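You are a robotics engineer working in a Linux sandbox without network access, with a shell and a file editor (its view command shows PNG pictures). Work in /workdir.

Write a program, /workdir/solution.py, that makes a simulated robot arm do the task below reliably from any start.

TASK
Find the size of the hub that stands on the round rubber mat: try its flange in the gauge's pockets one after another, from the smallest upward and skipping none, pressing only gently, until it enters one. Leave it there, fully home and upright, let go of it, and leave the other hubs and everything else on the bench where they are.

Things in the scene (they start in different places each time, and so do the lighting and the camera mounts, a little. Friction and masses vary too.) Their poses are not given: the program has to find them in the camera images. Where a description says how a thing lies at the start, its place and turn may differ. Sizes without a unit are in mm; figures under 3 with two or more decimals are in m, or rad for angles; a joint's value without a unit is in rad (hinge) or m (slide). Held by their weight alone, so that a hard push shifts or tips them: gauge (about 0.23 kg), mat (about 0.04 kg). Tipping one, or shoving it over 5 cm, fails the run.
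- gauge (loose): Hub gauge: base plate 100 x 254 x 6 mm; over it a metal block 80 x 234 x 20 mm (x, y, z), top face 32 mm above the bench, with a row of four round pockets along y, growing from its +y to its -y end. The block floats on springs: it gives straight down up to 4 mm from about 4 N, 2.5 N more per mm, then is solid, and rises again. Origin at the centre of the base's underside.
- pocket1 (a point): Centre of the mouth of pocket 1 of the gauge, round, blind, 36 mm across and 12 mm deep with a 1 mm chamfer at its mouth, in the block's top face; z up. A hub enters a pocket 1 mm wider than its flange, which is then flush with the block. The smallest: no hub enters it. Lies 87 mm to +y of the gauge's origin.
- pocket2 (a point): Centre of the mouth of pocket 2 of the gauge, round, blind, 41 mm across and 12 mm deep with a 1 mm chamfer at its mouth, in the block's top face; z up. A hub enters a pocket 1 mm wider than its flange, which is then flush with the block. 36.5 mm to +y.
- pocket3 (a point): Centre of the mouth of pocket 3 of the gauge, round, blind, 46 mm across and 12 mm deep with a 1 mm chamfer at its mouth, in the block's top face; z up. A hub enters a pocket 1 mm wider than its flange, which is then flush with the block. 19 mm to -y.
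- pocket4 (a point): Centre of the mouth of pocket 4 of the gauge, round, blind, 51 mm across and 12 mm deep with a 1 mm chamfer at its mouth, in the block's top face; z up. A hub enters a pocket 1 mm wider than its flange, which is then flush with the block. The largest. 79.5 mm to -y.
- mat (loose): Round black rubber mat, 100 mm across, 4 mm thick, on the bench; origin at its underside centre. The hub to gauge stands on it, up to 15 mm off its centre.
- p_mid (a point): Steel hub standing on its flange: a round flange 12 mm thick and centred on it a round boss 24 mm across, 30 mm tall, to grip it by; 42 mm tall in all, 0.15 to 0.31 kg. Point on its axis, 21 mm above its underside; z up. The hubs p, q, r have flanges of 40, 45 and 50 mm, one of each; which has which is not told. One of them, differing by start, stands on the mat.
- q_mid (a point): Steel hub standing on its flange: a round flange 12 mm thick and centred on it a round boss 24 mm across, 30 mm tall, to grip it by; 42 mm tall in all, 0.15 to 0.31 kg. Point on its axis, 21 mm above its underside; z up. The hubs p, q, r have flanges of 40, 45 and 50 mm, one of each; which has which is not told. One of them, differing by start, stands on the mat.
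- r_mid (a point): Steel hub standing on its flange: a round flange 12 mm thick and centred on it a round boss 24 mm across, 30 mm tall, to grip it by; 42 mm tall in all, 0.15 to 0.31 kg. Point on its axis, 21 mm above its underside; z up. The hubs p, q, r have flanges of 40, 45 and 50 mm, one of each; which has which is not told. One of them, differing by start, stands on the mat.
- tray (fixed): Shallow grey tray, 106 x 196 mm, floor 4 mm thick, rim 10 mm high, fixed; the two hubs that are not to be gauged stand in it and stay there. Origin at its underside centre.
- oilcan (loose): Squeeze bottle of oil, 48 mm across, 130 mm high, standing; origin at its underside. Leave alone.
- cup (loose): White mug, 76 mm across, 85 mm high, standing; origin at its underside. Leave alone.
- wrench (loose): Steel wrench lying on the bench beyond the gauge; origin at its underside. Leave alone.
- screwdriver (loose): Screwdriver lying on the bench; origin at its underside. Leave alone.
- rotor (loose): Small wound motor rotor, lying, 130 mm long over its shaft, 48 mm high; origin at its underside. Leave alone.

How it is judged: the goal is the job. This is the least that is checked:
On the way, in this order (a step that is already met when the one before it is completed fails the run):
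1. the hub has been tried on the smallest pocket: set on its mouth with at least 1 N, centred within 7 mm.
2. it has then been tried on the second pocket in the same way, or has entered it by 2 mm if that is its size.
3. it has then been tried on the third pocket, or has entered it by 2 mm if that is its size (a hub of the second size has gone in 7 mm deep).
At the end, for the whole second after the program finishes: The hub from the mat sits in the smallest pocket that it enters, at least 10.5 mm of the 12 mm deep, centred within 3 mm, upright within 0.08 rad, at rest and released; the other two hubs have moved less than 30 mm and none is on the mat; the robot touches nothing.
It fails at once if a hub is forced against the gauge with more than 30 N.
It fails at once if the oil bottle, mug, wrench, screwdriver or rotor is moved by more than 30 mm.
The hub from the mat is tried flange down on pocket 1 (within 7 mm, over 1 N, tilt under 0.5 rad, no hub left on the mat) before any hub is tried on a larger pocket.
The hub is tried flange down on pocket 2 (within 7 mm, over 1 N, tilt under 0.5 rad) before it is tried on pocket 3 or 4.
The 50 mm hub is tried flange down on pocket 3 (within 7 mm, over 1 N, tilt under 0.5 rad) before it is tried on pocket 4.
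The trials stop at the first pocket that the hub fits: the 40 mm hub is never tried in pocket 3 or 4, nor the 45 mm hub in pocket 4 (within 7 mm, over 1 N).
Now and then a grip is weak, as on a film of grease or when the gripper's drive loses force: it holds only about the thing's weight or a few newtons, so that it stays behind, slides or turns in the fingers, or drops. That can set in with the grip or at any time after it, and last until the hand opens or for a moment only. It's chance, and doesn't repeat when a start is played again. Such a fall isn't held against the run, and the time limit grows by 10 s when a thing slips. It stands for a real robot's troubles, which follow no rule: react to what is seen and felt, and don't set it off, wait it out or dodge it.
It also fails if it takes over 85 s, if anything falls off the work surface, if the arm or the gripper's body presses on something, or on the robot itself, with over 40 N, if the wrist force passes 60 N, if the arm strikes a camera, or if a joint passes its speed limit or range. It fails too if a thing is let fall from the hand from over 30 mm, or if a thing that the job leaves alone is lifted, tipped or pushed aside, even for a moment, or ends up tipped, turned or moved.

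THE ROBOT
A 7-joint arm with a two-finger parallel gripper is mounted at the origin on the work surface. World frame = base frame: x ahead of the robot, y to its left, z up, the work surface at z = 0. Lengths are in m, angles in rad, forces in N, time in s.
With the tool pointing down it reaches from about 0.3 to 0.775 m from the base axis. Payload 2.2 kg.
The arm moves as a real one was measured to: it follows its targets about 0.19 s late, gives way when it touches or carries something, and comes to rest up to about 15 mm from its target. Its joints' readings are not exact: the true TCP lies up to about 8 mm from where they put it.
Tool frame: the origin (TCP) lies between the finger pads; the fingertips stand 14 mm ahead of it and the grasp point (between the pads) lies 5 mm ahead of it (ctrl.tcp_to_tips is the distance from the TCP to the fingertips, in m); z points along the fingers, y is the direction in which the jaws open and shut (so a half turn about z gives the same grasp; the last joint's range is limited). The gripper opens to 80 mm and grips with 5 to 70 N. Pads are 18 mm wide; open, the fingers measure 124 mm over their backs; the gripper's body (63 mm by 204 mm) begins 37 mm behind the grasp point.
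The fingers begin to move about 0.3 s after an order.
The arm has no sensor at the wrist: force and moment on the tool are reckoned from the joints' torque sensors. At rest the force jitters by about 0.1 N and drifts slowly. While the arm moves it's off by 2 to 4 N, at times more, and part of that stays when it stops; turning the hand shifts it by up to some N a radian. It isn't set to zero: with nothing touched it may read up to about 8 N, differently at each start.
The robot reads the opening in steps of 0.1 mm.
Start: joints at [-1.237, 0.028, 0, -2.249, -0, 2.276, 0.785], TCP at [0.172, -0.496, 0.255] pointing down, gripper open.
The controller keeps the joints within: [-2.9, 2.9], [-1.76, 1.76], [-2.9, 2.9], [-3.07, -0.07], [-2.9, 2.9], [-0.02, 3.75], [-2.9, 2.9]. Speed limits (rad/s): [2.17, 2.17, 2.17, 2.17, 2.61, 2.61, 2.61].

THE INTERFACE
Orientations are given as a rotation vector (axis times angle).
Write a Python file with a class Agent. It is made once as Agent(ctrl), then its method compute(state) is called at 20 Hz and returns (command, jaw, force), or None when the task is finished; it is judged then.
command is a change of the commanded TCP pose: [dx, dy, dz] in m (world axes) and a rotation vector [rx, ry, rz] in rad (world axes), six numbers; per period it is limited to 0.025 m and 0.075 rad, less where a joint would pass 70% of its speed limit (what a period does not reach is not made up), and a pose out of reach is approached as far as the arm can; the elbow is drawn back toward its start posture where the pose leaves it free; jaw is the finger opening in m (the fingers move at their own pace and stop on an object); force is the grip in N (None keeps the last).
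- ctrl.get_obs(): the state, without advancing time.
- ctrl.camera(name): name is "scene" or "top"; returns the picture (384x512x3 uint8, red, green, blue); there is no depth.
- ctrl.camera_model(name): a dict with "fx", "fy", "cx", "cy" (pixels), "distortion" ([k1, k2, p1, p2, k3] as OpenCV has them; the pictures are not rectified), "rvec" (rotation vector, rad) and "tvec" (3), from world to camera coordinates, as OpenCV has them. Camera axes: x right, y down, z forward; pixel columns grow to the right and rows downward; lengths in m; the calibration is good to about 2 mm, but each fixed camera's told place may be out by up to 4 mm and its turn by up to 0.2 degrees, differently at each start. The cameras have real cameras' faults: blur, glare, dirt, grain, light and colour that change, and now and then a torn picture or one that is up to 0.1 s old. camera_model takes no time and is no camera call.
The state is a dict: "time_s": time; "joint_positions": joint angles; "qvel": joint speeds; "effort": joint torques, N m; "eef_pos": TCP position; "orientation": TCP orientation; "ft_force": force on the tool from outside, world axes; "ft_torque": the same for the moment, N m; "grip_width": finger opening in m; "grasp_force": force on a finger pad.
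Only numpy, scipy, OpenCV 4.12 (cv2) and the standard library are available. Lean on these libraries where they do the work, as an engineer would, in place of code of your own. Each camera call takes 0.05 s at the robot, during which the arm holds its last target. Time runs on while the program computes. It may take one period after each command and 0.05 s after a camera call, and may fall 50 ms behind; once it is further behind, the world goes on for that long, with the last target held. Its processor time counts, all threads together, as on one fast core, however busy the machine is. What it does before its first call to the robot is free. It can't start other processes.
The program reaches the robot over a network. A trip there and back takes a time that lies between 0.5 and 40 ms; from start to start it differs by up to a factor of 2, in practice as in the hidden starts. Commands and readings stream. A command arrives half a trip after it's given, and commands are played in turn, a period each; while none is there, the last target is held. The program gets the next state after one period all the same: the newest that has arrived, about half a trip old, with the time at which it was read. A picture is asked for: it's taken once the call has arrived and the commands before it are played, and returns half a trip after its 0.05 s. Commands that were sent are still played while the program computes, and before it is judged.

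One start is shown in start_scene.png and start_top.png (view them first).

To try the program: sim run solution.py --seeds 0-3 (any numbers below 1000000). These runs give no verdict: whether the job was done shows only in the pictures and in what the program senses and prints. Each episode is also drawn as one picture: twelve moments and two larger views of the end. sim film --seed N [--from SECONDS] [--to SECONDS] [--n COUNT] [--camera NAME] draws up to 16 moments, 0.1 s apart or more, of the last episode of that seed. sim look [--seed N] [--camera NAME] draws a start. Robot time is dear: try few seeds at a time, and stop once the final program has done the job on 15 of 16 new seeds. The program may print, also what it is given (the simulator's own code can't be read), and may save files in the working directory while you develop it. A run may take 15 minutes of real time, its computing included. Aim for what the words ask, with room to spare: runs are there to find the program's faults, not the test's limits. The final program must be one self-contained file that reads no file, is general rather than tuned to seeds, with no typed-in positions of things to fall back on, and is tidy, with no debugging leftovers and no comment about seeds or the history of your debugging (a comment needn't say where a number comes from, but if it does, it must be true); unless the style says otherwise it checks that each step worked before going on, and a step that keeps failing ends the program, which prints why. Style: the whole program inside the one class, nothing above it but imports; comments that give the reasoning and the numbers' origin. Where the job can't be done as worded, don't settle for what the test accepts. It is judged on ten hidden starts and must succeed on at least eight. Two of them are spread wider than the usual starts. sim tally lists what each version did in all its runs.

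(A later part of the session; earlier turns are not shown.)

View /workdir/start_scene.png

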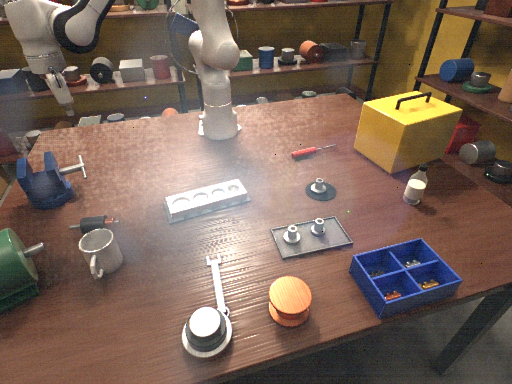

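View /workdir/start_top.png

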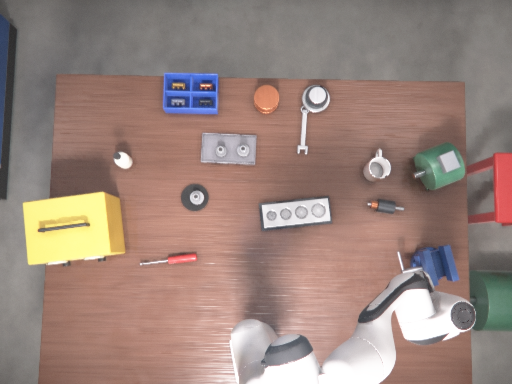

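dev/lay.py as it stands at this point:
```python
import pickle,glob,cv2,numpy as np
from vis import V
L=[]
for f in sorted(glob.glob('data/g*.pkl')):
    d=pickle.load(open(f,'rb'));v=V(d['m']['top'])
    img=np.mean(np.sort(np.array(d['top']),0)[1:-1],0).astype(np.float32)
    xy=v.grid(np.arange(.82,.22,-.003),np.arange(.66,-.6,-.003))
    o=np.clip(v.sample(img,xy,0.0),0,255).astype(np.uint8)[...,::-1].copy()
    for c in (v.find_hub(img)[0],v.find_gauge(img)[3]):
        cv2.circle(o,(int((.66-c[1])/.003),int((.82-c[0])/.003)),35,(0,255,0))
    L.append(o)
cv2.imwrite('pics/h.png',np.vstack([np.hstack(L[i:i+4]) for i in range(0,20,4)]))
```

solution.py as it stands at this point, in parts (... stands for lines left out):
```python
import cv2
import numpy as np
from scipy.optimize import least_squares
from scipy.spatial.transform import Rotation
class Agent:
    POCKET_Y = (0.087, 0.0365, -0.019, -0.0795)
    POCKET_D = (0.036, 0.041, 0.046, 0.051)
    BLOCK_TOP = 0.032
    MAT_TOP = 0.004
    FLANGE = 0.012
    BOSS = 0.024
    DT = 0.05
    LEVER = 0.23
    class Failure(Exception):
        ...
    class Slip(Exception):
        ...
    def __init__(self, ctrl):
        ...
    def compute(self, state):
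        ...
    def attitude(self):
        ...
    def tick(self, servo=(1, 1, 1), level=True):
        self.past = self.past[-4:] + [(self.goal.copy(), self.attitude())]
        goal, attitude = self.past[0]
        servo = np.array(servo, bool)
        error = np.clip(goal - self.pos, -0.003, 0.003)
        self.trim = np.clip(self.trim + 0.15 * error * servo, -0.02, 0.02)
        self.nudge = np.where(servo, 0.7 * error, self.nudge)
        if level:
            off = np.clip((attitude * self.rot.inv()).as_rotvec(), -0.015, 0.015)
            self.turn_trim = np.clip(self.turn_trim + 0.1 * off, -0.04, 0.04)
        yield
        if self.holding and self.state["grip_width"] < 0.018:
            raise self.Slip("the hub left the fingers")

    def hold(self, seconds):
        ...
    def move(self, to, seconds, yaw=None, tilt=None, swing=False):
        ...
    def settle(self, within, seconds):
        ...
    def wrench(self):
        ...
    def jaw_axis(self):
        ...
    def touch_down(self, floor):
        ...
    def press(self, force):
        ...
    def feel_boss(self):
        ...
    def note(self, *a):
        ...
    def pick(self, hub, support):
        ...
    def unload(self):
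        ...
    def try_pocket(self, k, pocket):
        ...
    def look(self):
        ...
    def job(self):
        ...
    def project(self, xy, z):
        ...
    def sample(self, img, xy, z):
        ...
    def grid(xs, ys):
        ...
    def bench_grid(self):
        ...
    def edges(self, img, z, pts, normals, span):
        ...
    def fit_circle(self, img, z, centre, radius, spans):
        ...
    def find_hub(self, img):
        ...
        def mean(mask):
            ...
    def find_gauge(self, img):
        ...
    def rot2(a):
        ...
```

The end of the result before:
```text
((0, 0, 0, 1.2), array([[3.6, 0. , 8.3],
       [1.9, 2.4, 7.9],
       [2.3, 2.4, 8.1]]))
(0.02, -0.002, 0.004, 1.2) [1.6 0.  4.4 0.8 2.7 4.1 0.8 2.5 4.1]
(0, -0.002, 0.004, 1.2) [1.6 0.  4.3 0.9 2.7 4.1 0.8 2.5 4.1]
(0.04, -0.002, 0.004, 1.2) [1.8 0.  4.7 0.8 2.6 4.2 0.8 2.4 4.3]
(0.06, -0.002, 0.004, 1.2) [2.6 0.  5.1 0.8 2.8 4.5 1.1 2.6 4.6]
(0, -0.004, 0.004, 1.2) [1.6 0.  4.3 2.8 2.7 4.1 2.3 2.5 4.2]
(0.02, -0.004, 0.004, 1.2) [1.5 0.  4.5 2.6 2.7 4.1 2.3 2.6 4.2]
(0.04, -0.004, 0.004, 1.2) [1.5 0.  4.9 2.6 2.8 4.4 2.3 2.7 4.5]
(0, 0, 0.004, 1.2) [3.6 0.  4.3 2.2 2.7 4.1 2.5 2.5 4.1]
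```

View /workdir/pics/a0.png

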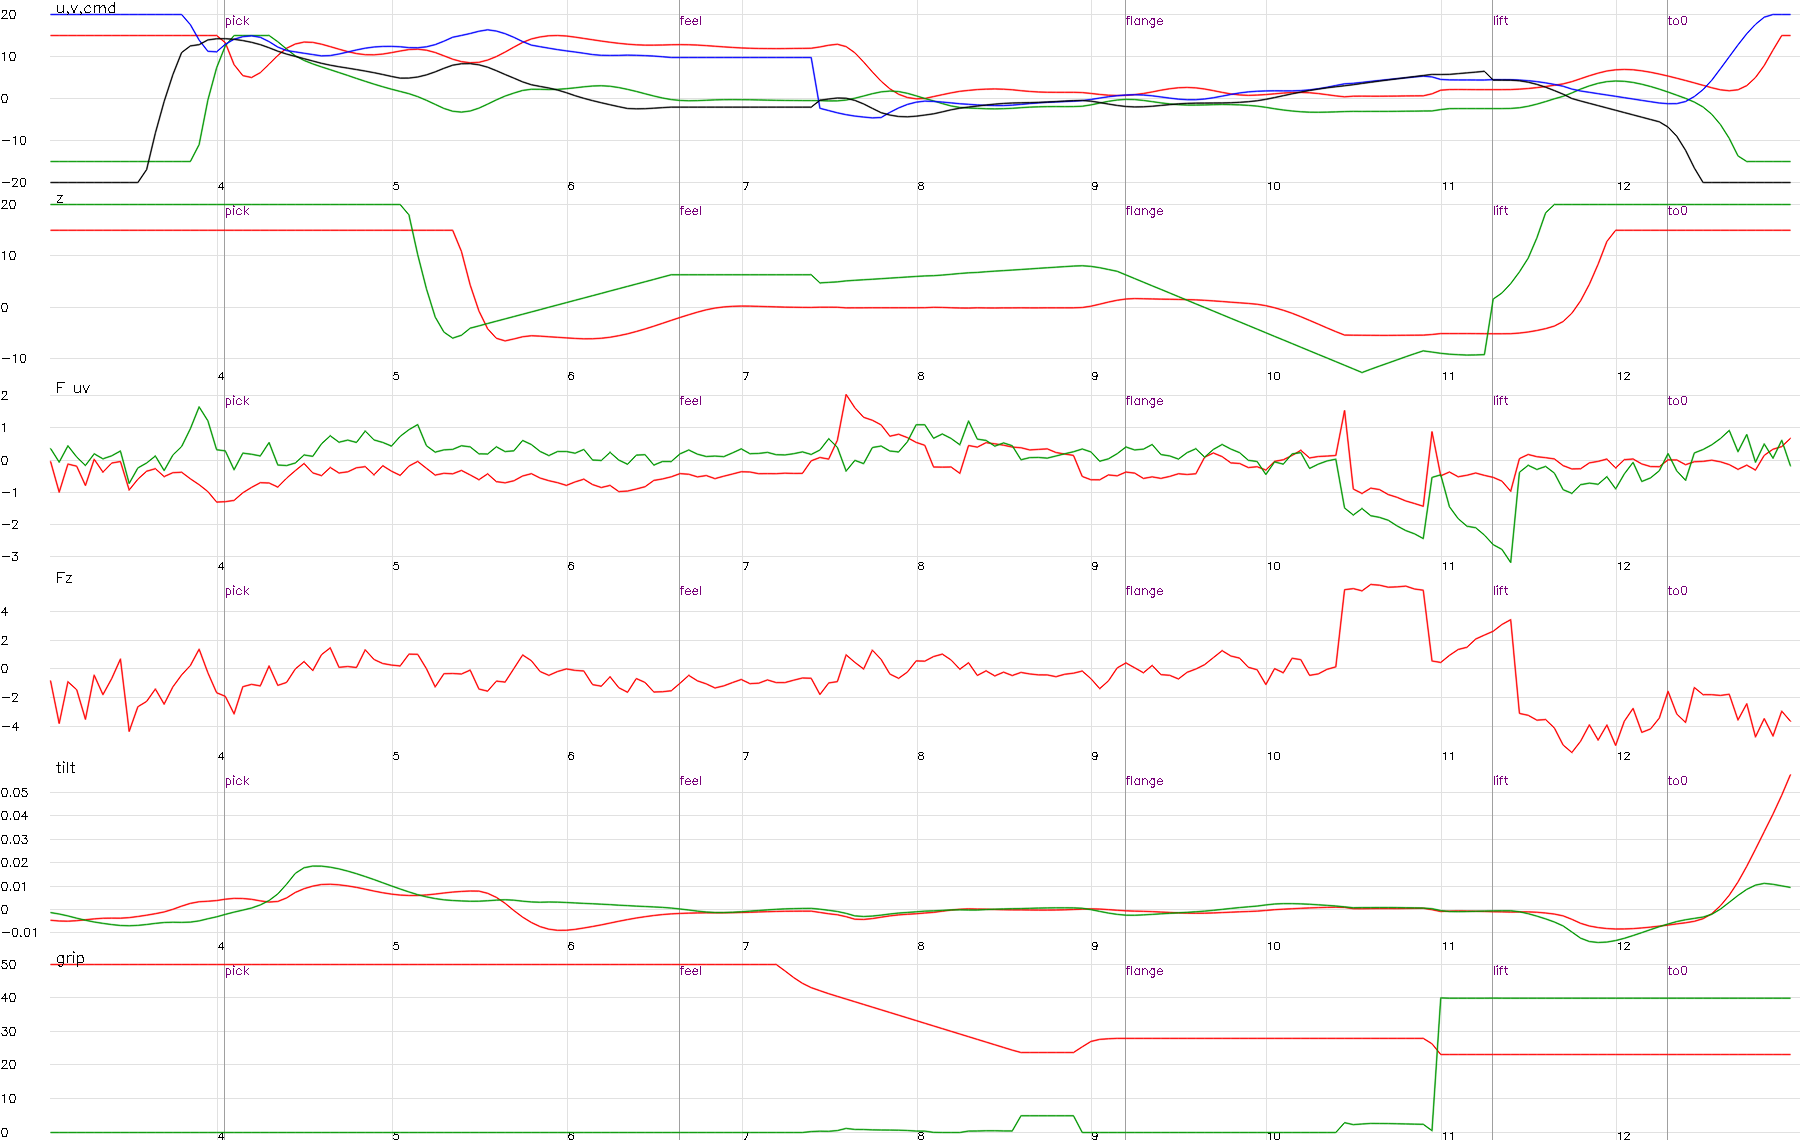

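```bash
cd /workdir; cat > solution.py <<'E'
import cv2
import numpy as np
from scipy.optimize import least_squares
from scipy.spatial.transform import Rotation


class Agent:
    """Gauges the hub on the mat by trying its flange in the pockets, smallest first.

    The top camera places the hub and the pockets to a pixel's fraction, but camera and
    arm disagree by up to a centimetre, and a pocket leaves only 0.5 mm a side. So:

    - The fingers feel for the boss, which ties the camera's frame to the arm's.
    - The fingertips rest on the flange, so the hub cannot ride up in a weak grip and
      the hand's height tells how deep the flange is.
    - In each trial the flange is leaned, so that its low edge dips into the pocket, and
      slid forward. The round rim steers it to the middle, where it sinks if it fits.

    The job is a generator that yields once per control period. `pos` and `goal` are those
    of the point where the centre of a held hub's underside is, in the arm's frame.
    """

    # Sizes from the task's description, in m.
    POCKET_Y = (0.087, 0.0365, -0.019, -0.0795)
    POCKET_D = (0.036, 0.041, 0.046, 0.051)
    BLOCK_HALF = (0.040, 0.117)
    BLOCK_TOP = 0.032
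    MAT_TOP = 0.004
    MAT_R = 0.050
    FLANGE = 0.012
    BOSS_D = 0.024
    HUB_HEIGHT = 0.042
    BODY_HALF = (0.032, 0.102)
    DT = 0.05

    LEVER = 0.23    # m from the hub up to the point that the moment refers to (measured)
    LEAN = 0.18     # rad; a 50 mm flange still passes a 51 mm pocket: 50 / cos = 50.8
    PRESS = 5.0     # N; above the force reading's error of about 2 N, far below 30 N
    GRIP = 40.0     # N; the heaviest hub weighs 3 N
    TRAVEL_Z = 0.22  # m; about the height at the start, clear of all that is on the bench

    class Failure(Exception):
        """The job cannot go on."""

    class Slip(Exception):
        """The hub is no longer where the hand should hold it."""

    def __init__(self, ctrl):
        self.ctrl = ctrl
        self.cam = ctrl.camera_model("top")
        self.reach = np.array([0, 0, ctrl.tcp_to_tips + self.FLANGE])
        self.jaw, self.grip, self.holding = 0.07, 5.0, False
        self.shift = np.zeros(2)        # arm's frame minus camera's frame, sideways
        self.rise = 0.0                 # the same for heights
        self.tilt = np.zeros(3)
        self.trim, self.nudge, self.turn_trim = np.zeros(3), np.zeros(3), np.zeros(3)
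        self.zero = np.zeros(3)
        self.past, self.sent = [], None
        self.steps = self.job()

    def compute(self, state):
        self.state = state
        self.rot = Rotation.from_rotvec(state["orientation"])
        self.pos = state["eef_pos"] + self.rot.apply(self.reach)
        if self.sent is None:
            self.sent = (np.array(state["eef_pos"]), self.rot)
            self.goal = self.pos.copy()
            x = self.rot.apply([1, 0, 0])
            self.yaw = np.arctan2(x[1], x[0])
        try:
            next(self.steps)
        except StopIteration:
            return None
        except self.Failure as why:
            print("Stopped:", why)
            return None
        tcp = self.goal + self.trim + self.nudge - self.attitude().apply(self.reach)
        rot = Rotation.from_rotvec(self.turn_trim) * self.attitude()
        move, turn = tcp - self.sent[0], (rot * self.sent[1].inv()).as_rotvec()
        # Stay inside the limits per period, so that `sent` is what the arm really got.
        move *= min(1, 0.024 / max(np.linalg.norm(move), 1e-9))
        turn *= min(1, 0.072 / max(np.linalg.norm(turn), 1e-9))
        self.sent = (self.sent[0] + move, Rotation.from_rotvec(turn) * self.sent[1])
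        return np.r_[move, turn], self.jaw, self.grip

    # ------------------------------------------------------------------ the job

    def job(self):
        self.survey()
        yield
        hub, support, k = self.mat_hub, self.MAT_TOP, 0
        for _ in range(4):
            try:
                yield from self.swing(hub + self.shift, self.work_yaw)
                yield from self.pick(hub, support)
                # The pads cover less than 30 mm of the boss: from this height a hub that
                # has slid down in them still clears the block.
                yield from self.lift(self.BLOCK_TOP + self.rise + 0.030)
                while not (yield from self.try_pocket(k)):
                    k += 1
                    if k == len(self.POCKET_D):
                        raise self.Failure("the hub entered none of the pockets")
                yield from self.let_go()
                print(f"The hub is home in pocket {k + 1}: "
                      f"its flange is {1000 * self.POCKET_D[k] - 1:.0f} mm.")
                return
            except self.Slip as why:
                print(f"At {self.state['time_s']:.1f} s {why}; taking it anew.")
                hub, support = yield from self.recover()
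        raise self.Failure("the hub could not be kept in the hand in four attempts")

    def survey(self):
        for _ in range(3):
            img = self.look()
            found, self.gauge = self.find_mat_hub(img), self.find_gauge(img)
            if found is not None and self.gauge is not None:
                self.mat, self.mat_hub, self.seen_size = found
                self.work_yaw = self.clearest_yaw(img)
                self.first_picture = img
                return
        raise self.Failure("the gauge is not to be seen" if found else "no hub is to be seen on a mat")

    def pick(self, hub, support):
        """Grip the boss with the fingertips on the flange; renew `shift` and `rise`."""
        u, v = self.axes()
        start = np.r_[hub + self.shift, support + self.rise + 0.014]
        # The jaws cannot feel an error along the pads' width. It does no harm until the
        # boss meets the pads' edge (9 mm), where they close further than on its crest.
        for aside in (0, 0.012, -0.012):
            yield from self.open_to(0.07)
            yield from self.move(start + aside * v)
            yield from self.settle(0.0015, 1.2)
            boss = yield from self.feel_boss()
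            if boss is not None and abs(self.state["grip_width"] - self.BOSS_D) < 0.0008:
                break
        else:
            yield from self.open_to(0.07)
            raise self.Failure("the fingers find no upright hub where it should be")
        self.jaw = self.BOSS_D + 0.004
        yield from self.hold(0.3)
        if not (yield from self.touch_down(support + self.rise - 0.022)):
            raise self.Failure("the fingertips find no flange")
        self.anchor(0.001)
        for _ in range(3):
            self.jaw, self.grip = 0.01, self.GRIP
            yield from self.hold(0.6)
            if self.state["grasp_force"] > 0.7 * self.GRIP:
                break
            yield from self.open_to(self.BOSS_D + 0.004)
        else:
            raise self.Failure("the gripper does not build up its force")
        # Along u the jaws have centred the hub, so the place where it was felt counts.
        # Along v it has not moved, and its offset in the pads travels with the hand.
        self.shift = (self.pos + u * ((boss - self.pos) @ u))[:2] - hub
        if abs(self.pos[2] - support - self.rise) < 0.010:    # else it stood in a pocket
            self.rise = self.pos[2] - support
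        self.holding = True

    def feel_boss(self):
        """Close lightly; return where the boss stood, from the opening at first touch."""
        u, _ = self.axes()
        self.grip, self.jaw = 5.0, 0.058
        recent, width = [self.wrench()], self.state["grip_width"]
        for _ in range(80):
            yield from self.hold(self.DT)
            if self.state["grasp_force"] > 0.08:
                break
            recent, width = recent[-3:] + [self.wrench()], self.state["grip_width"]
            if width < self.BOSS_D - 0.004:
                return None
            # 0.8 mm a period, where a touch is likely, places the boss to 0.2 mm.
            self.jaw = max(0.01, self.jaw - (0.0016 if self.jaw > 0.044 else 0.0008))
        else:
            return None
        boss, offset = self.pos, max(0, (width + self.state["grip_width"]) / 2 - self.BOSS_D) / 2
        free = np.mean(recent, 0)
        for _ in range(3):
            if abs((self.wrench() - free) @ u) > 0.6:
                break
            self.jaw -= 0.0008
            yield from self.hold(self.DT)
        # The boss pushes the finger that touches it outward, which is toward its own side.
        boss = boss + np.sign((self.wrench() - free) @ u) * offset * u
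        self.goal, self.past = self.goal + u * ((boss - self.goal) @ u), []
        for _ in range(60):
            self.jaw = max(0.01, self.jaw - 0.0008)
            before = self.state["grip_width"]
            yield from self.tick((1, 1, 0))
            if self.jaw < self.BOSS_D - 0.008 and self.state["grip_width"] >= before:
                break
        return boss

    def try_pocket(self, k):
        """Try the flange in pocket k; True if it has entered.

        Entry is judged by touch alone. The flange's size in the picture only guards against
        a trial that missed: while it says that the flange may fit, the trial is repeated
        from further back and from either side before a larger pocket is allowed.
        """
        u, v = self.axes()
        # Seen to about 1 mm, a flange is 1 mm under its pocket and 4 mm over the one before.
        excess = self.seen_size - self.POCKET_D[k]
        trials = [(0.0, 0.007, 3.0)]
        if excess < 0.0022:
            trials += [(0.0, 0.010, 5.5), (0.005, 0.010, 5.5), (-0.005, 0.010, 5.5)]
        for aside, stroke, wall in trials:
            self.centre = np.r_[self.pockets()[k] + self.shift, self.BLOCK_TOP + self.rise]
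            start = self.centre - stroke * u + aside * v + [0, 0, 0.013]
            yield from self.move([*start[:2], max(start[2], self.goal[2])],
                                 tilt=self.LEAN * v, guarded=True)
            if self.goal[2] > start[2] + 0.004:
                yield from self.move(start)
            yield from self.touch_down(self.centre[2] - 0.008)
            # Leaning on the block's face, the underside's centre is up to 4.5 mm above it.
            if self.depth() < -0.0065:
                raise self.Slip("the hub met the gauge too early")
            yield from self.slide_in(stroke - 0.002, wall)
            yield from self.straighten()
            if self.depth() < 0.0045:
                yield from self.rub()
            if self.depth() < -0.0025:
                raise self.Slip("the hub stands too high on the gauge")
            if self.depth() > 0.0045:
                yield from self.seat_home()
                return True
            yield from self.lift(self.centre[2] + 0.013)
        if excess < 0.001:
            raise self.Failure(f"the flange looks small enough for pocket {k + 1} but does not enter")
        return False

    def slide_in(self, beyond, wall):
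        """Slide the leaning flange along u until it sinks or meets the pocket's far side."""
        u, v = self.axes()
        resisted = 0
        for _ in range(90):
            load = self.press(self.PRESS)
            # 7 mm/s forward; sideways the hand follows the rim's push.
            self.goal += 0.00035 * u + 0.00025 * np.clip(load @ v, -3, 3) * v
            yield from self.tick((0, 0, 0))
            resisted = resisted + 1 if -load @ u > wall else 0
            if self.depth() > 0.004 or resisted == 2 or (self.pos - self.centre) @ u > beyond:
                return

    def straighten(self):
        """Bring the hub upright where it is, yielding to the gauge so as not to shove it."""
        u, _ = self.axes()
        lean = self.tilt
        # The joints' friction turns round here, which would drive the hub some millimetres
        # forward and down: aim that much short.
        self.goal[:2] = (self.pos - 0.003 * u)[:2]
        self.trim[:2], self.nudge[:2] = 0, 0
        self.goal[2] += 0.003
        for i in range(34):
            self.tilt = lean * max(0, 1 - i / 22)
            load = np.clip(self.press(self.PRESS)[:2], -4, 4)
            self.goal[:2] += 0.00022 * load
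            self.nudge[:2] = 0.0005 * load
            yield from self.tick((0, 0, 0))

    def rub(self):
        """Press the flange flat on the middle of the mouth."""
        self.trim[:2] += (self.goal - self.pos)[:2]
        self.goal[:2], self.past = self.centre[:2], []
        for i in range(24):
            self.press(self.PRESS)
            yield from self.tick((1, 1, 0))
            if self.depth() > 0.0045 or np.linalg.norm((self.pos - self.centre)[:2]) < 0.002:
                return

    def seat_home(self):
        """Push the hub to the pocket's floor, then check it with the grip loosened."""
        for i in range(90):
            if self.holding and (self.depth() > 0.0105 or i == 40):
                self.holding, self.jaw, opened = False, self.BOSS_D + 0.004, i
            load = self.press(self.PRESS)
            self.goal[:2] += 0.0002 * np.clip(load[:2], -3, 3) * self.holding
            yield from self.tick((0, 0, 0))
            if not self.holding and i > opened + 12 and self.depth() > 0.0105:
                return
        raise self.Slip("the hub did not go fully home")

    def let_go(self):
        self.holding = False
        self.anchor(0.003)
        yield from self.open_to(0.05)
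        yield from self.lift(self.pos[2] + 0.08)

    def recover(self):
        """Let go, step out of the camera's view and find the hub and the gauge again."""
        last = self.pos[:2] - self.shift
        yield from self.let_go()
        yield from self.move([*self.goal[:2], self.TRAVEL_Z], tilt=np.zeros(3))
        yield from self.swing(self.rot2(-0.7) @ self.goal[:2], self.yaw - 0.7)
        yield from self.hold(0.4)
        img = self.look()
        gauge = self.fit_gauge(img, self.gauge)
        if gauge is not None:
            self.gauge = gauge
        hub = self.find_loose_hub(img, last)
        yield
        if hub is None:     # glare can hide it: feel for it where the hand last had it
            hub = last
        return hub, self.support_at(hub)

    def pockets(self):
        return self.gauge[:2] + np.outer(self.POCKET_Y, self.rot2(self.gauge[2])[:, 1])

    def support_at(self, xy):
        """Height of what a hub at xy stands on."""
        if (abs((xy - self.gauge[:2]) @ self.rot2(self.gauge[2])) < self.BLOCK_HALF).all():
            return self.BLOCK_TOP
        return self.MAT_TOP if np.linalg.norm(xy - self.mat) < self.MAT_R else 0.0

    def depth(self):
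        return self.BLOCK_TOP + self.rise - self.pos[2]

    # ------------------------------------------------------------------ motion

    def attitude(self):
        return Rotation.from_rotvec(self.tilt) * Rotation.from_euler("xz", [np.pi, self.yaw])

    def axes(self):
        """Level unit vectors: u along which the jaws open, v across the pads' width."""
        c, s = np.cos(self.yaw), np.sin(self.yaw)
        return np.array([s, -c, 0]), np.array([c, s, 0])

    def wrench(self):
        """Force on the hub. The sideways part comes from the moment, which while moving
        was measured to be about three times as steady as the force reading."""
        moment = self.state["ft_torque"]
        return np.array([-moment[1] / self.LEVER, moment[0] / self.LEVER, self.state["ft_force"][2]])

    def tick(self, servo=(1, 1, 1), level=True):
        """One period. Joint friction leaves the arm some millimetres off its target, so a
        PI loop corrects the chosen axes, against the goal of 0.2 s ago as the arm lags."""
        self.past = self.past[-4:] + [(self.goal.copy(), self.attitude())]
        goal, attitude = self.past[0]
        servo = np.array(servo, bool)
        error = np.clip(goal - self.pos, -0.003, 0.003)
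        if np.linalg.norm(self.goal - goal) < 0.012:    # in fast moves the error is mere lag
            self.trim = np.clip(self.trim + 0.15 * error * servo, -0.02, 0.02)
        self.nudge = np.where(servo, 0.7 * error, self.nudge)
        if level:
            off = np.clip((attitude * self.rot.inv()).as_rotvec(), -0.015, 0.015)
            self.turn_trim = np.clip(self.turn_trim + 0.1 * off, -0.04, 0.04)
        yield
        if self.holding and self.state["grip_width"] < self.BOSS_D - 0.004:
            raise self.Slip("the hub left the fingers")

    def hold(self, seconds):
        for _ in range(round(seconds / self.DT)):
            yield from self.tick((0, 0, 0), False)

    def ease(self, seconds):
        n = int(np.ceil(seconds / self.DT))
        s = np.arange(1, n + 1) / n
        return s * s * (3 - 2 * s)

    def move(self, to, tilt=None, guarded=False):
        """Straight move. Guarded, it stops if a hub that hangs too low catches on something."""
        start, lean = self.goal.copy(), self.tilt
        tilt = lean if tilt is None else tilt
        seconds = max(0.4 + 2.3 * np.sqrt(np.linalg.norm(to - start)), 5 * np.linalg.norm(tilt - lean))
        caught = 0
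        for s in self.ease(seconds):
            self.goal, self.tilt = start + s * (to - start), lean + s * (tilt - lean)
            yield from self.tick()
            caught = caught + 1 if np.linalg.norm((self.wrench() - self.zero)[:2]) > 5 else 0
            if guarded and caught == 3:
                raise self.Slip("the hub caught on something")

    def swing(self, xy, yaw):
        """Travel on an arc about the base. Peak speeds stay under 1.4 rad/s."""
        a = np.array([np.hypot(*self.goal[:2]), np.arctan2(self.goal[1], self.goal[0]), self.yaw])
        b = np.array([np.hypot(*xy), np.arctan2(xy[1], xy[0]), yaw])
        for s in self.ease(max(1.4, 1.5 * abs(b - a)[1], 1.1 * abs(b - a)[2])):
            radius, bearing, self.yaw = a + s * (b - a)
            self.goal[:2] = radius * np.cos(bearing), radius * np.sin(bearing)
            yield from self.tick()

    def settle(self, within, seconds):
        for _ in range(round(seconds / self.DT)):
            before = self.pos
            yield from self.tick()
            if np.linalg.norm(self.goal - self.pos) < within and np.linalg.norm(self.pos - before) < 0.0002:
                return

    def anchor(self, up):
        """Drop all strain: aim at where the hand is, and `up` higher to ease a press."""
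        self.goal, self.past = self.pos.copy(), []
        self.trim, self.nudge = np.array([0, 0, up]), np.zeros(3)

    def lift(self, height):
        self.anchor(0.008)      # about what it takes to start the arm upward (measured)
        yield from self.move(np.r_[self.goal[:2], height])

    def open_to(self, width):
        self.jaw = width
        for _ in range(30):
            if self.state["grip_width"] > width - 0.002:
                return
            yield from self.hold(self.DT)
        raise self.Failure("the fingers do not open")

    def touch_down(self, floor):
        """Sink at 14 mm/s until stopped; False if `floor` comes first. The force reading is
        zeroed on the way, while the joints move as they will at the touch."""
        heights, readings = [], []
        while self.pos[2] > floor and self.goal[2] > floor - 0.02:
            self.goal[2] -= 0.0007
            yield from self.tick((1, 1, 0))
            heights.append(self.pos[2])
            readings.append(self.wrench())
            if len(readings) > 8:
                self.zero = np.median(readings[-18:-5], 0)
                push = (self.wrench() - self.zero)[2]
                if push > 7 or (push > 2.5 and heights[-4] - heights[-1] < 0.0007):
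                    return True
        return False

    def press(self, force):
        """One step toward pressing down with `force`; returns the load on the hub. At the
        arm's stiffness of about 1 N/mm the gain settles in 0.3 s."""
        load = self.wrench() - self.zero
        self.goal[2] -= np.clip(0.00016 * (force - load[2]), -0.001, 0.001)
        return load

    # ------------------------------------------------------------------ vision

    def look(self):
        """Mean of each pixel's middle values in seven pictures: no grain, no torn picture."""
        shots = np.sort([self.ctrl.camera("top") for _ in range(7)], 0)
        return shots[2:-2].mean(0, dtype=np.float32)

    @staticmethod
    def rot2(angle):
        return np.array([[np.cos(angle), -np.sin(angle)], [np.sin(angle), np.cos(angle)]])

    @staticmethod
    def grid(xs, ys):
        return np.stack(np.meshgrid(xs, ys, indexing="ij"), -1)

    @staticmethod
    def ring(n):
        angles = np.linspace(0, 2 * np.pi, n, endpoint=False)
        return np.stack([np.cos(angles), np.sin(angles)], 1)

    def bench_grid(self):
        """4 mm grid ahead of the robot, and which of its points the arm can reach."""
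        xy = self.grid(np.arange(0.12, 0.92, 0.004), np.arange(-0.66, 0.72, 0.004))
        distance = np.linalg.norm(xy, axis=-1)
        return xy, (distance > 0.27) & (distance < 0.80)

    def sample(self, img, xy, z):
        """The picture at an array of points xy on the level plane at height z."""
        m = self.cam
        points = np.concatenate([xy, np.full(xy.shape[:-1] + (1,), z)], -1).reshape(-1, 1, 3)
        matrix = np.array([[m["fx"], 0, m["cx"]], [0, m["fy"], m["cy"]], [0, 0, 1]])
        pixels = cv2.projectPoints(points, np.asarray(m["rvec"], float), np.asarray(m["tvec"], float),
                                   matrix, np.asarray(m["distortion"], float))[0]
        values = cv2.remap(img, pixels.reshape(xy.shape).astype(np.float32), None,
                           cv2.INTER_CUBIC, borderMode=cv2.BORDER_REPLICATE)
        return np.maximum(values, 0)

    def edges(self, img, z, points, normals, span):
        """Where the picture darkens fastest along each normal, within `span` of its point."""
        step = 0.0005
        s = np.arange(-span - 4 * step, span + 4.5 * step, step)
        profile = self.sample(img, points[:, None] + s[None, :, None] * normals[:, None], z)
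        fall = cv2.GaussianBlur(profile[:, :-8] - profile[:, 8:], (9, 1), 2)
        return points + s[4:-4][fall.argmax(1), None] * normals

    def fit_circle(self, img, z, centre, radius, spans=(0.007, 0.003)):
        """Centre, radius and misfit of a disc that is brighter than its surroundings."""
        normals, p = self.ring(48), np.r_[centre, radius]
        for span in spans:
            e = self.edges(img, z, p[:2] + p[2] * normals, normals, span)
            fit = least_squares(lambda q: np.linalg.norm(e - q[:2], axis=1) - q[2], p,
                                loss="soft_l1", f_scale=0.0005)
            p = fit.x
        return p[:2], p[2], np.percentile(abs(fit.fun), 75)

    def sector_means(self, flat, step, inner, outer):
        """Around every point of a map, the mean in each of eight sectors of an annulus."""
        n = int(outer / step) + 1
        k = self.grid(*[np.arange(-n, n + 1) * step] * 2)
        r = np.linalg.norm(k, axis=-1)
        masks = [(r >= inner) & (r < outer) & (k @ d >= r * np.cos(np.pi / 7)) for d in self.ring(8)]
        return np.array([cv2.filter2D(flat, -1, (m / m.sum()).astype(np.float32)) for m in masks])

    def find_mat_hub(self, img):
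        """Mat's centre, hub's centre and flange's diameter: a bright disc on a dark one."""
        xy, reachable = self.bench_grid()
        red, grey = img[..., 0].copy(), img.mean(2)     # the brown bench is brightest in red
        flat = np.log(self.sample(red, xy, self.MAT_TOP) + 10)
        core = self.sector_means(flat, 0.004, 0, 0.020).mean(0)
        contrast = (np.minimum(self.sector_means(flat, 0.004, 0.053, 0.064), core)
                    - self.sector_means(flat, 0.004, 0.039, 0.048))
        score = np.where(reachable, np.sort(contrast, 0)[:4].mean(0), -np.inf)
        # The flange's outline is its top on the far side and its foot on the near side.
        outline_z = self.MAT_TOP + 0.75 * self.FLANGE
        for _ in range(4):
            guess = xy[np.unravel_index(score.argmax(), score.shape)]
            score[np.linalg.norm(xy - guess, axis=-1) < self.MAT_R] = -np.inf
            mat, mat_r, mat_misfit = self.fit_circle(255 - red, self.MAT_TOP, guess, self.MAT_R)
            near = mat + self.grid(*[np.arange(-0.042, 0.043, 0.002)] * 2)
            inside = np.linalg.norm(near - mat, axis=-1) < 0.042
            values = self.sample(grey, near, outline_z)
            bright = inside & (values >= np.percentile(values[inside], [20, 90]).mean())
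            hub, hub_r, hub_misfit = self.fit_circle(grey, outline_z, near[bright].mean(0), 0.0225)
            if abs(mat_r - self.MAT_R) < 0.003 and 0.018 < hub_r < 0.029 \
                    and max(mat_misfit, hub_misfit) < 0.002:
                return mat, hub, 2 * hub_r
        return None

    def find_loose_hub(self, img, near):
        """Centre of an upright hub within 15 cm of `near`, by the dark bore in its boss."""
        step, z = 0.0015, self.support_at(near) + self.HUB_HEIGHT
        xy = near + self.grid(*[np.arange(-0.15, 0.15, step)] * 2)

        def bores(picture):
            flat = self.sample(picture.mean(2), xy, z)
            core = self.sector_means(flat, step, 0, 0.004).mean(0)
            return np.sort(self.sector_means(flat, step, 0.008, 0.011) - core, 0)[:4].mean(0)

        # What looked like a bore from the start is another hub, unless it is on the mat.
        old = cv2.dilate(np.maximum(bores(self.first_picture), 0), np.ones((5, 5), np.uint8))
        score = bores(img) - 1.5 * old * (np.linalg.norm(xy - self.mat, axis=-1) > self.MAT_R)
        if score.max() < 8:     # grey levels
            return None
        hub = xy[np.unravel_index(score.argmax(), score.shape)]
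        # Follow the line of sight to the height at which the boss's top really is.
        eye = -Rotation.from_rotvec(self.cam["rvec"]).inv().apply(self.cam["tvec"])
        top = self.support_at(hub) + self.HUB_HEIGHT
        hub = eye[:2] + (hub - eye[:2]) * (eye[2] - top) / (eye[2] - z)
        return self.fit_circle(255 - img.mean(2), top, hub, 0.0055, (0.003, 0.002))[0]

    def find_gauge(self, img):
        """The gauge's x, y and yaw: a bright rectangle with a dark border and round pockets."""
        xy, reachable = self.bench_grid()
        grey = img.mean(2)
        flat = np.log(self.sample(grey, xy, self.BLOCK_TOP) + 10)
        k = self.grid(*[np.arange(-35, 36) * 0.004] * 2)
        yaws, scores = np.radians(np.arange(-90, 90, 4)), []
        for yaw in yaws:
            outside = (abs(k @ self.rot2(yaw)) - self.BLOCK_HALF).max(-1)
            light, dark = abs(outside + 0.006) < 0.005, abs(outside - 0.0055) < 0.0045
            scores.append(cv2.filter2D(flat, -1, (light / light.sum() - dark / dark.sum()).astype(np.float32)))
        score, best_yaw = np.where(reachable, np.max(scores, 0), -np.inf), yaws[np.argmax(scores, 0)]
        for _ in range(4):
            at = np.unravel_index(score.argmax(), score.shape)
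            score[np.linalg.norm(xy - xy[at], axis=-1) < 0.05] = -np.inf
            pose = self.fit_gauge(img, np.r_[xy[at], best_yaw[at]])
            if pose is not None:
                return max((pose, pose + [0, 0, np.pi]), key=lambda p: self.rim_contrast(grey, p))
        return None

    def fit_gauge(self, img, pose):
        """Fit the block's outline. Its size is left free, as a bright face blooms."""
        (a, b), grey = self.BLOCK_HALF, img.mean(2)
        sides = [((s * a, y), (s, 0)) for s in (-1, 1) for y in np.linspace(0.009 - b, b - 0.009, 30)]
        ends = [((x, s * b), (0, s)) for s in (-1, 1) for x in np.linspace(0.008 - a, a - 0.008, 12)]
        points, normals = np.array(sides + ends).transpose(1, 0, 2)
        p = np.r_[pose, 0, 0]
        for span in (0.010, 0.004, 0.003):
            turn = self.rot2(p[2]).T
            e = self.edges(grey, self.BLOCK_TOP, p[:2] + points @ turn, normals @ turn, span)
            fit = least_squares(
                lambda q: (((e - q[:2]) @ self.rot2(q[2]) - points) * normals).sum(1) - abs(normals) @ q[3:],
                p, loss="soft_l1", f_scale=0.0005)
            p = fit.x
        good = abs(p[3:]).max() < 0.004 and np.percentile(abs(fit.fun), 75) < 0.002
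        return p[:3] if good else None

    def rim_contrast(self, grey, pose):
        """How much darker it is just inside the pockets than around them; tells the ends apart."""
        centres = pose[:2] + np.outer(self.POCKET_Y, self.rot2(pose[2])[:, 1])
        radii = np.array(self.POCKET_D)[:, None, None] / 2
        around, inside = (self.sample(grey, centres[:, None] + (radii + d) * self.ring(32), self.BLOCK_TOP)
                          for d in (0.004, -0.002))
        return around.mean() - inside.mean()

    def clearest_yaw(self, img):
        """The hand's yaw, kept throughout, at which its long body stays furthest from things."""
        xy, _ = self.bench_grid()
        flat = np.minimum(self.sample(img, xy, 0.0), 255).astype(np.uint8)
        bench = cv2.medianBlur(flat, 101).astype(float)
        green, blue = flat[..., 1].astype(float), flat[..., 2].astype(float)
        # The tall things are white or yellow; shadows are darker and so do not count.
        things = (green - bench[..., 1] > 0.2 * (255 - bench[..., 1])) | (green - blue > 45)
        things &= np.linalg.norm(xy - self.mat, axis=-1) > self.MAT_R + 0.01
        things &= (abs((xy - self.gauge[:2]) @ self.rot2(self.gauge[2])) - self.BLOCK_HALF).max(-1) > 0.02
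        things = cv2.morphologyEx(things.astype(np.uint8), cv2.MORPH_OPEN, np.ones((6, 6), np.uint8))
        offsets = np.concatenate([xy[things > 0] - p for p in (self.mat_hub, *self.pockets())])
        offsets = offsets[np.linalg.norm(offsets, axis=1) < 0.2]

        def merit(yaw):
            gaps = np.linalg.norm(np.maximum(abs(offsets @ self.rot2(yaw)) - self.BODY_HALF, 0), axis=1)
            # 35 mm is room enough; beyond it, prefer jaws that open across the gauge.
            return gaps.min(initial=0.035) - 0.01 * abs(np.cos(yaw - self.gauge[2]))

        return max(np.radians(np.arange(-30, 150, 5)), key=merit)
E
cat > dev/tv.py <<'E'
import pickle,glob,time,sys,cv2,numpy as np
sys.path.insert(0,'.');from solution import Agent
np.set_printoptions(precision=3,suppress=True,linewidth=200);cv2.setNumThreads(1)
class C:
    tcp_to_tips=.0136
    def __init__(s,m,ims):s.m=m;s.ims=ims;s.i=0
    def camera_model(s,n):return s.m
    def camera(s,n):s.i+=1;return s.ims[s.i%len(s.ims)]
L=[]
for f in sorted(glob.glob('data/g*.pkl')):
    d=pickle.load(open(f,'rb'));a=Agent(C(d['m']['top'],d['top']));t=time.time();a.survey();t=time.time()-t
    img=a.first_picture;t2=time.time();h=a.find_loose_hub(img,a.mat+.06)
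    print(f,'%.2f %.2f'%(t,time.time()-t2),a.mat_hub,'%.1f'%(a.seen_size*1e3),a.gauge,np.degrees(a.work_yaw).round(),None if h is None else (h-a.mat_hub)*1e3)
    o=np.clip(a.sample(img,a.grid(np.arange(.82,.22,-.003),np.arange(.66,-.6,-.003)),0.0),0,255).astype(np.uint8)[...,::-1].copy()
    for c in (a.mat_hub,a.pockets()[0],a.pockets()[3]):
        P=c+(np.array([[1,1],[1,-1],[-1,-1],[-1,1]])*a.BODY_HALF)@a.rot2(a.work_yaw).T
        cv2.polylines(o,[np.c_[(.66-P[:,1])/.003,(.82-P[:,0])/.003].astype(np.int32)],True,(0,255,0))
    L.append(o)
cv2.imwrite('pics/h.png',np.vstack([np.hstack(L[i:i+4]) for i in range(0,20,4)]))
for f in sorted(glob.glob('logs/r*.pkl')):
    d=pickle.load(open(f,'rb'))
    if len(d['imgs'])<2: continue
    a=Agent(C(d['cam'],d['imgs'][:1]));a.survey();img=d['imgs'][-1].astype(np.float32);g=a.fit_gauge(img,a.gauge)
    if g is not None:a.gauge=g
    h=a.find_loose_hub(img,a.pockets()[1]);k=None if h is None else np.linalg.norm(a.pockets()-h,axis=1).argmin()
    print(f,g,'%.1f'%(a.seen_size*1e3),k,None if h is None else (h-a.pockets()[k])*1e3)
E
python3 dev/tv.py
```

View /workdir/pics/h.png

```text
data/g00.pkl 1.74 0.19 [0.45  0.288] 49.6 [ 0.412 -0.155 -0.292] 35.0 [ 0.063 -0.463]
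data/g01.pkl 1.36 0.14 [0.423 0.349] 44.9 [ 0.427 -0.036  0.048] 95.0 [-1.248 -0.671]
data/g02.pkl 1.31 0.14 [0.456 0.217] 40.6 [ 0.422 -0.193 -0.244] 75.0 [-0.016  0.151]
data/g03.pkl 1.31 0.14 [0.406 0.346] 40.1 [0.428 0.045 0.271] 105.0 [ 0.585 -0.211]
data/g15243.pkl 1.31 0.14 [0.536 0.227] 45.3 [ 0.556 -0.128 -0.163] 100.0 [-0.843  0.194]
data/g17254.pkl 1.42 0.15 [0.444 0.302] 49.7 [ 0.456 -0.035 -0.262] 75.0 [-0.245 -0.154]
data/g19243.pkl 1.34 0.15 [0.462 0.375] 51.8 [ 0.456 -0.05   0.164] 120.0 [-0.097 -0.61 ]
data/g25751.pkl 1.41 0.14 [0.468 0.231] 50.4 [ 0.498 -0.12  -0.212] 80.0 [ 0.246 -0.225]
data/g28626.pkl 1.45 0.14 [0.488 0.315] 45.1 [ 0.483  0.039 -0.196] 35.0 [-0.463  0.136]
data/g30993.pkl 1.34 0.14 [0.425 0.234] 45.3 [ 0.474 -0.155 -0.079] 85.0 [ 0.729 -0.47 ]
data/g31649.pkl 1.71 0.15 [0.461 0.182] 50.4 [ 0.516 -0.119 -0.131] 80.0 [-0.024 -0.454]
data/g3349.pkl 1.80 0.15 [0.425 0.113] 45.4 [ 0.411 -0.19  -0.096] 30.0 [-0.18   0.316]
data/g38684.pkl 1.77 0.14 [0.525 0.254] 51.2 [ 0.461 -0.098 -0.251] 115.0 [0.461 0.008]
data/g39653.pkl 1.77 0.20 [0.491 0.211] 39.4 [ 0.501 -0.126 -0.259] 75.0 [1.022 0.558]
data/g4644.pkl 1.68 0.16 [0.483 0.286] 50.5 [ 0.481  0.005 -0.273] 75.0 [-0.576  0.12 ]
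data/g56204.pkl 1.67 0.17 [0.555 0.305] 44.9 [0.508 0.016 0.171] 50.0 [-0.289 -0.188]
data/g63209.pkl 1.69 0.16 [0.452 0.181] 44.9 [ 0.461 -0.206  0.218] 105.0 [-0.367  0.191]
data/g69356.pkl 3.48 0.17 [0.418 0.265] 40.3 [ 0.427 -0.135 -0.281] 75.0 [-0.15  -0.086]
data/g75262.pkl 1.94 0.19 [0.568 0.385] 45.1 [ 0.514 -0.023 -0.069] 65.0 [0.082 0.23 ]
data/g86021.pkl 1.88 0.18 [0.448 0.272] 50.4 [ 0.503 -0.102 -0.143] 80.0 [ 0.445 -0.755]
logs/r57339.pkl None 49.6 3 [8.287 1.259]
logs/r69615.pkl [0.426 0.045 0.241] 40.1 3 [-0.041 -0.326]
```

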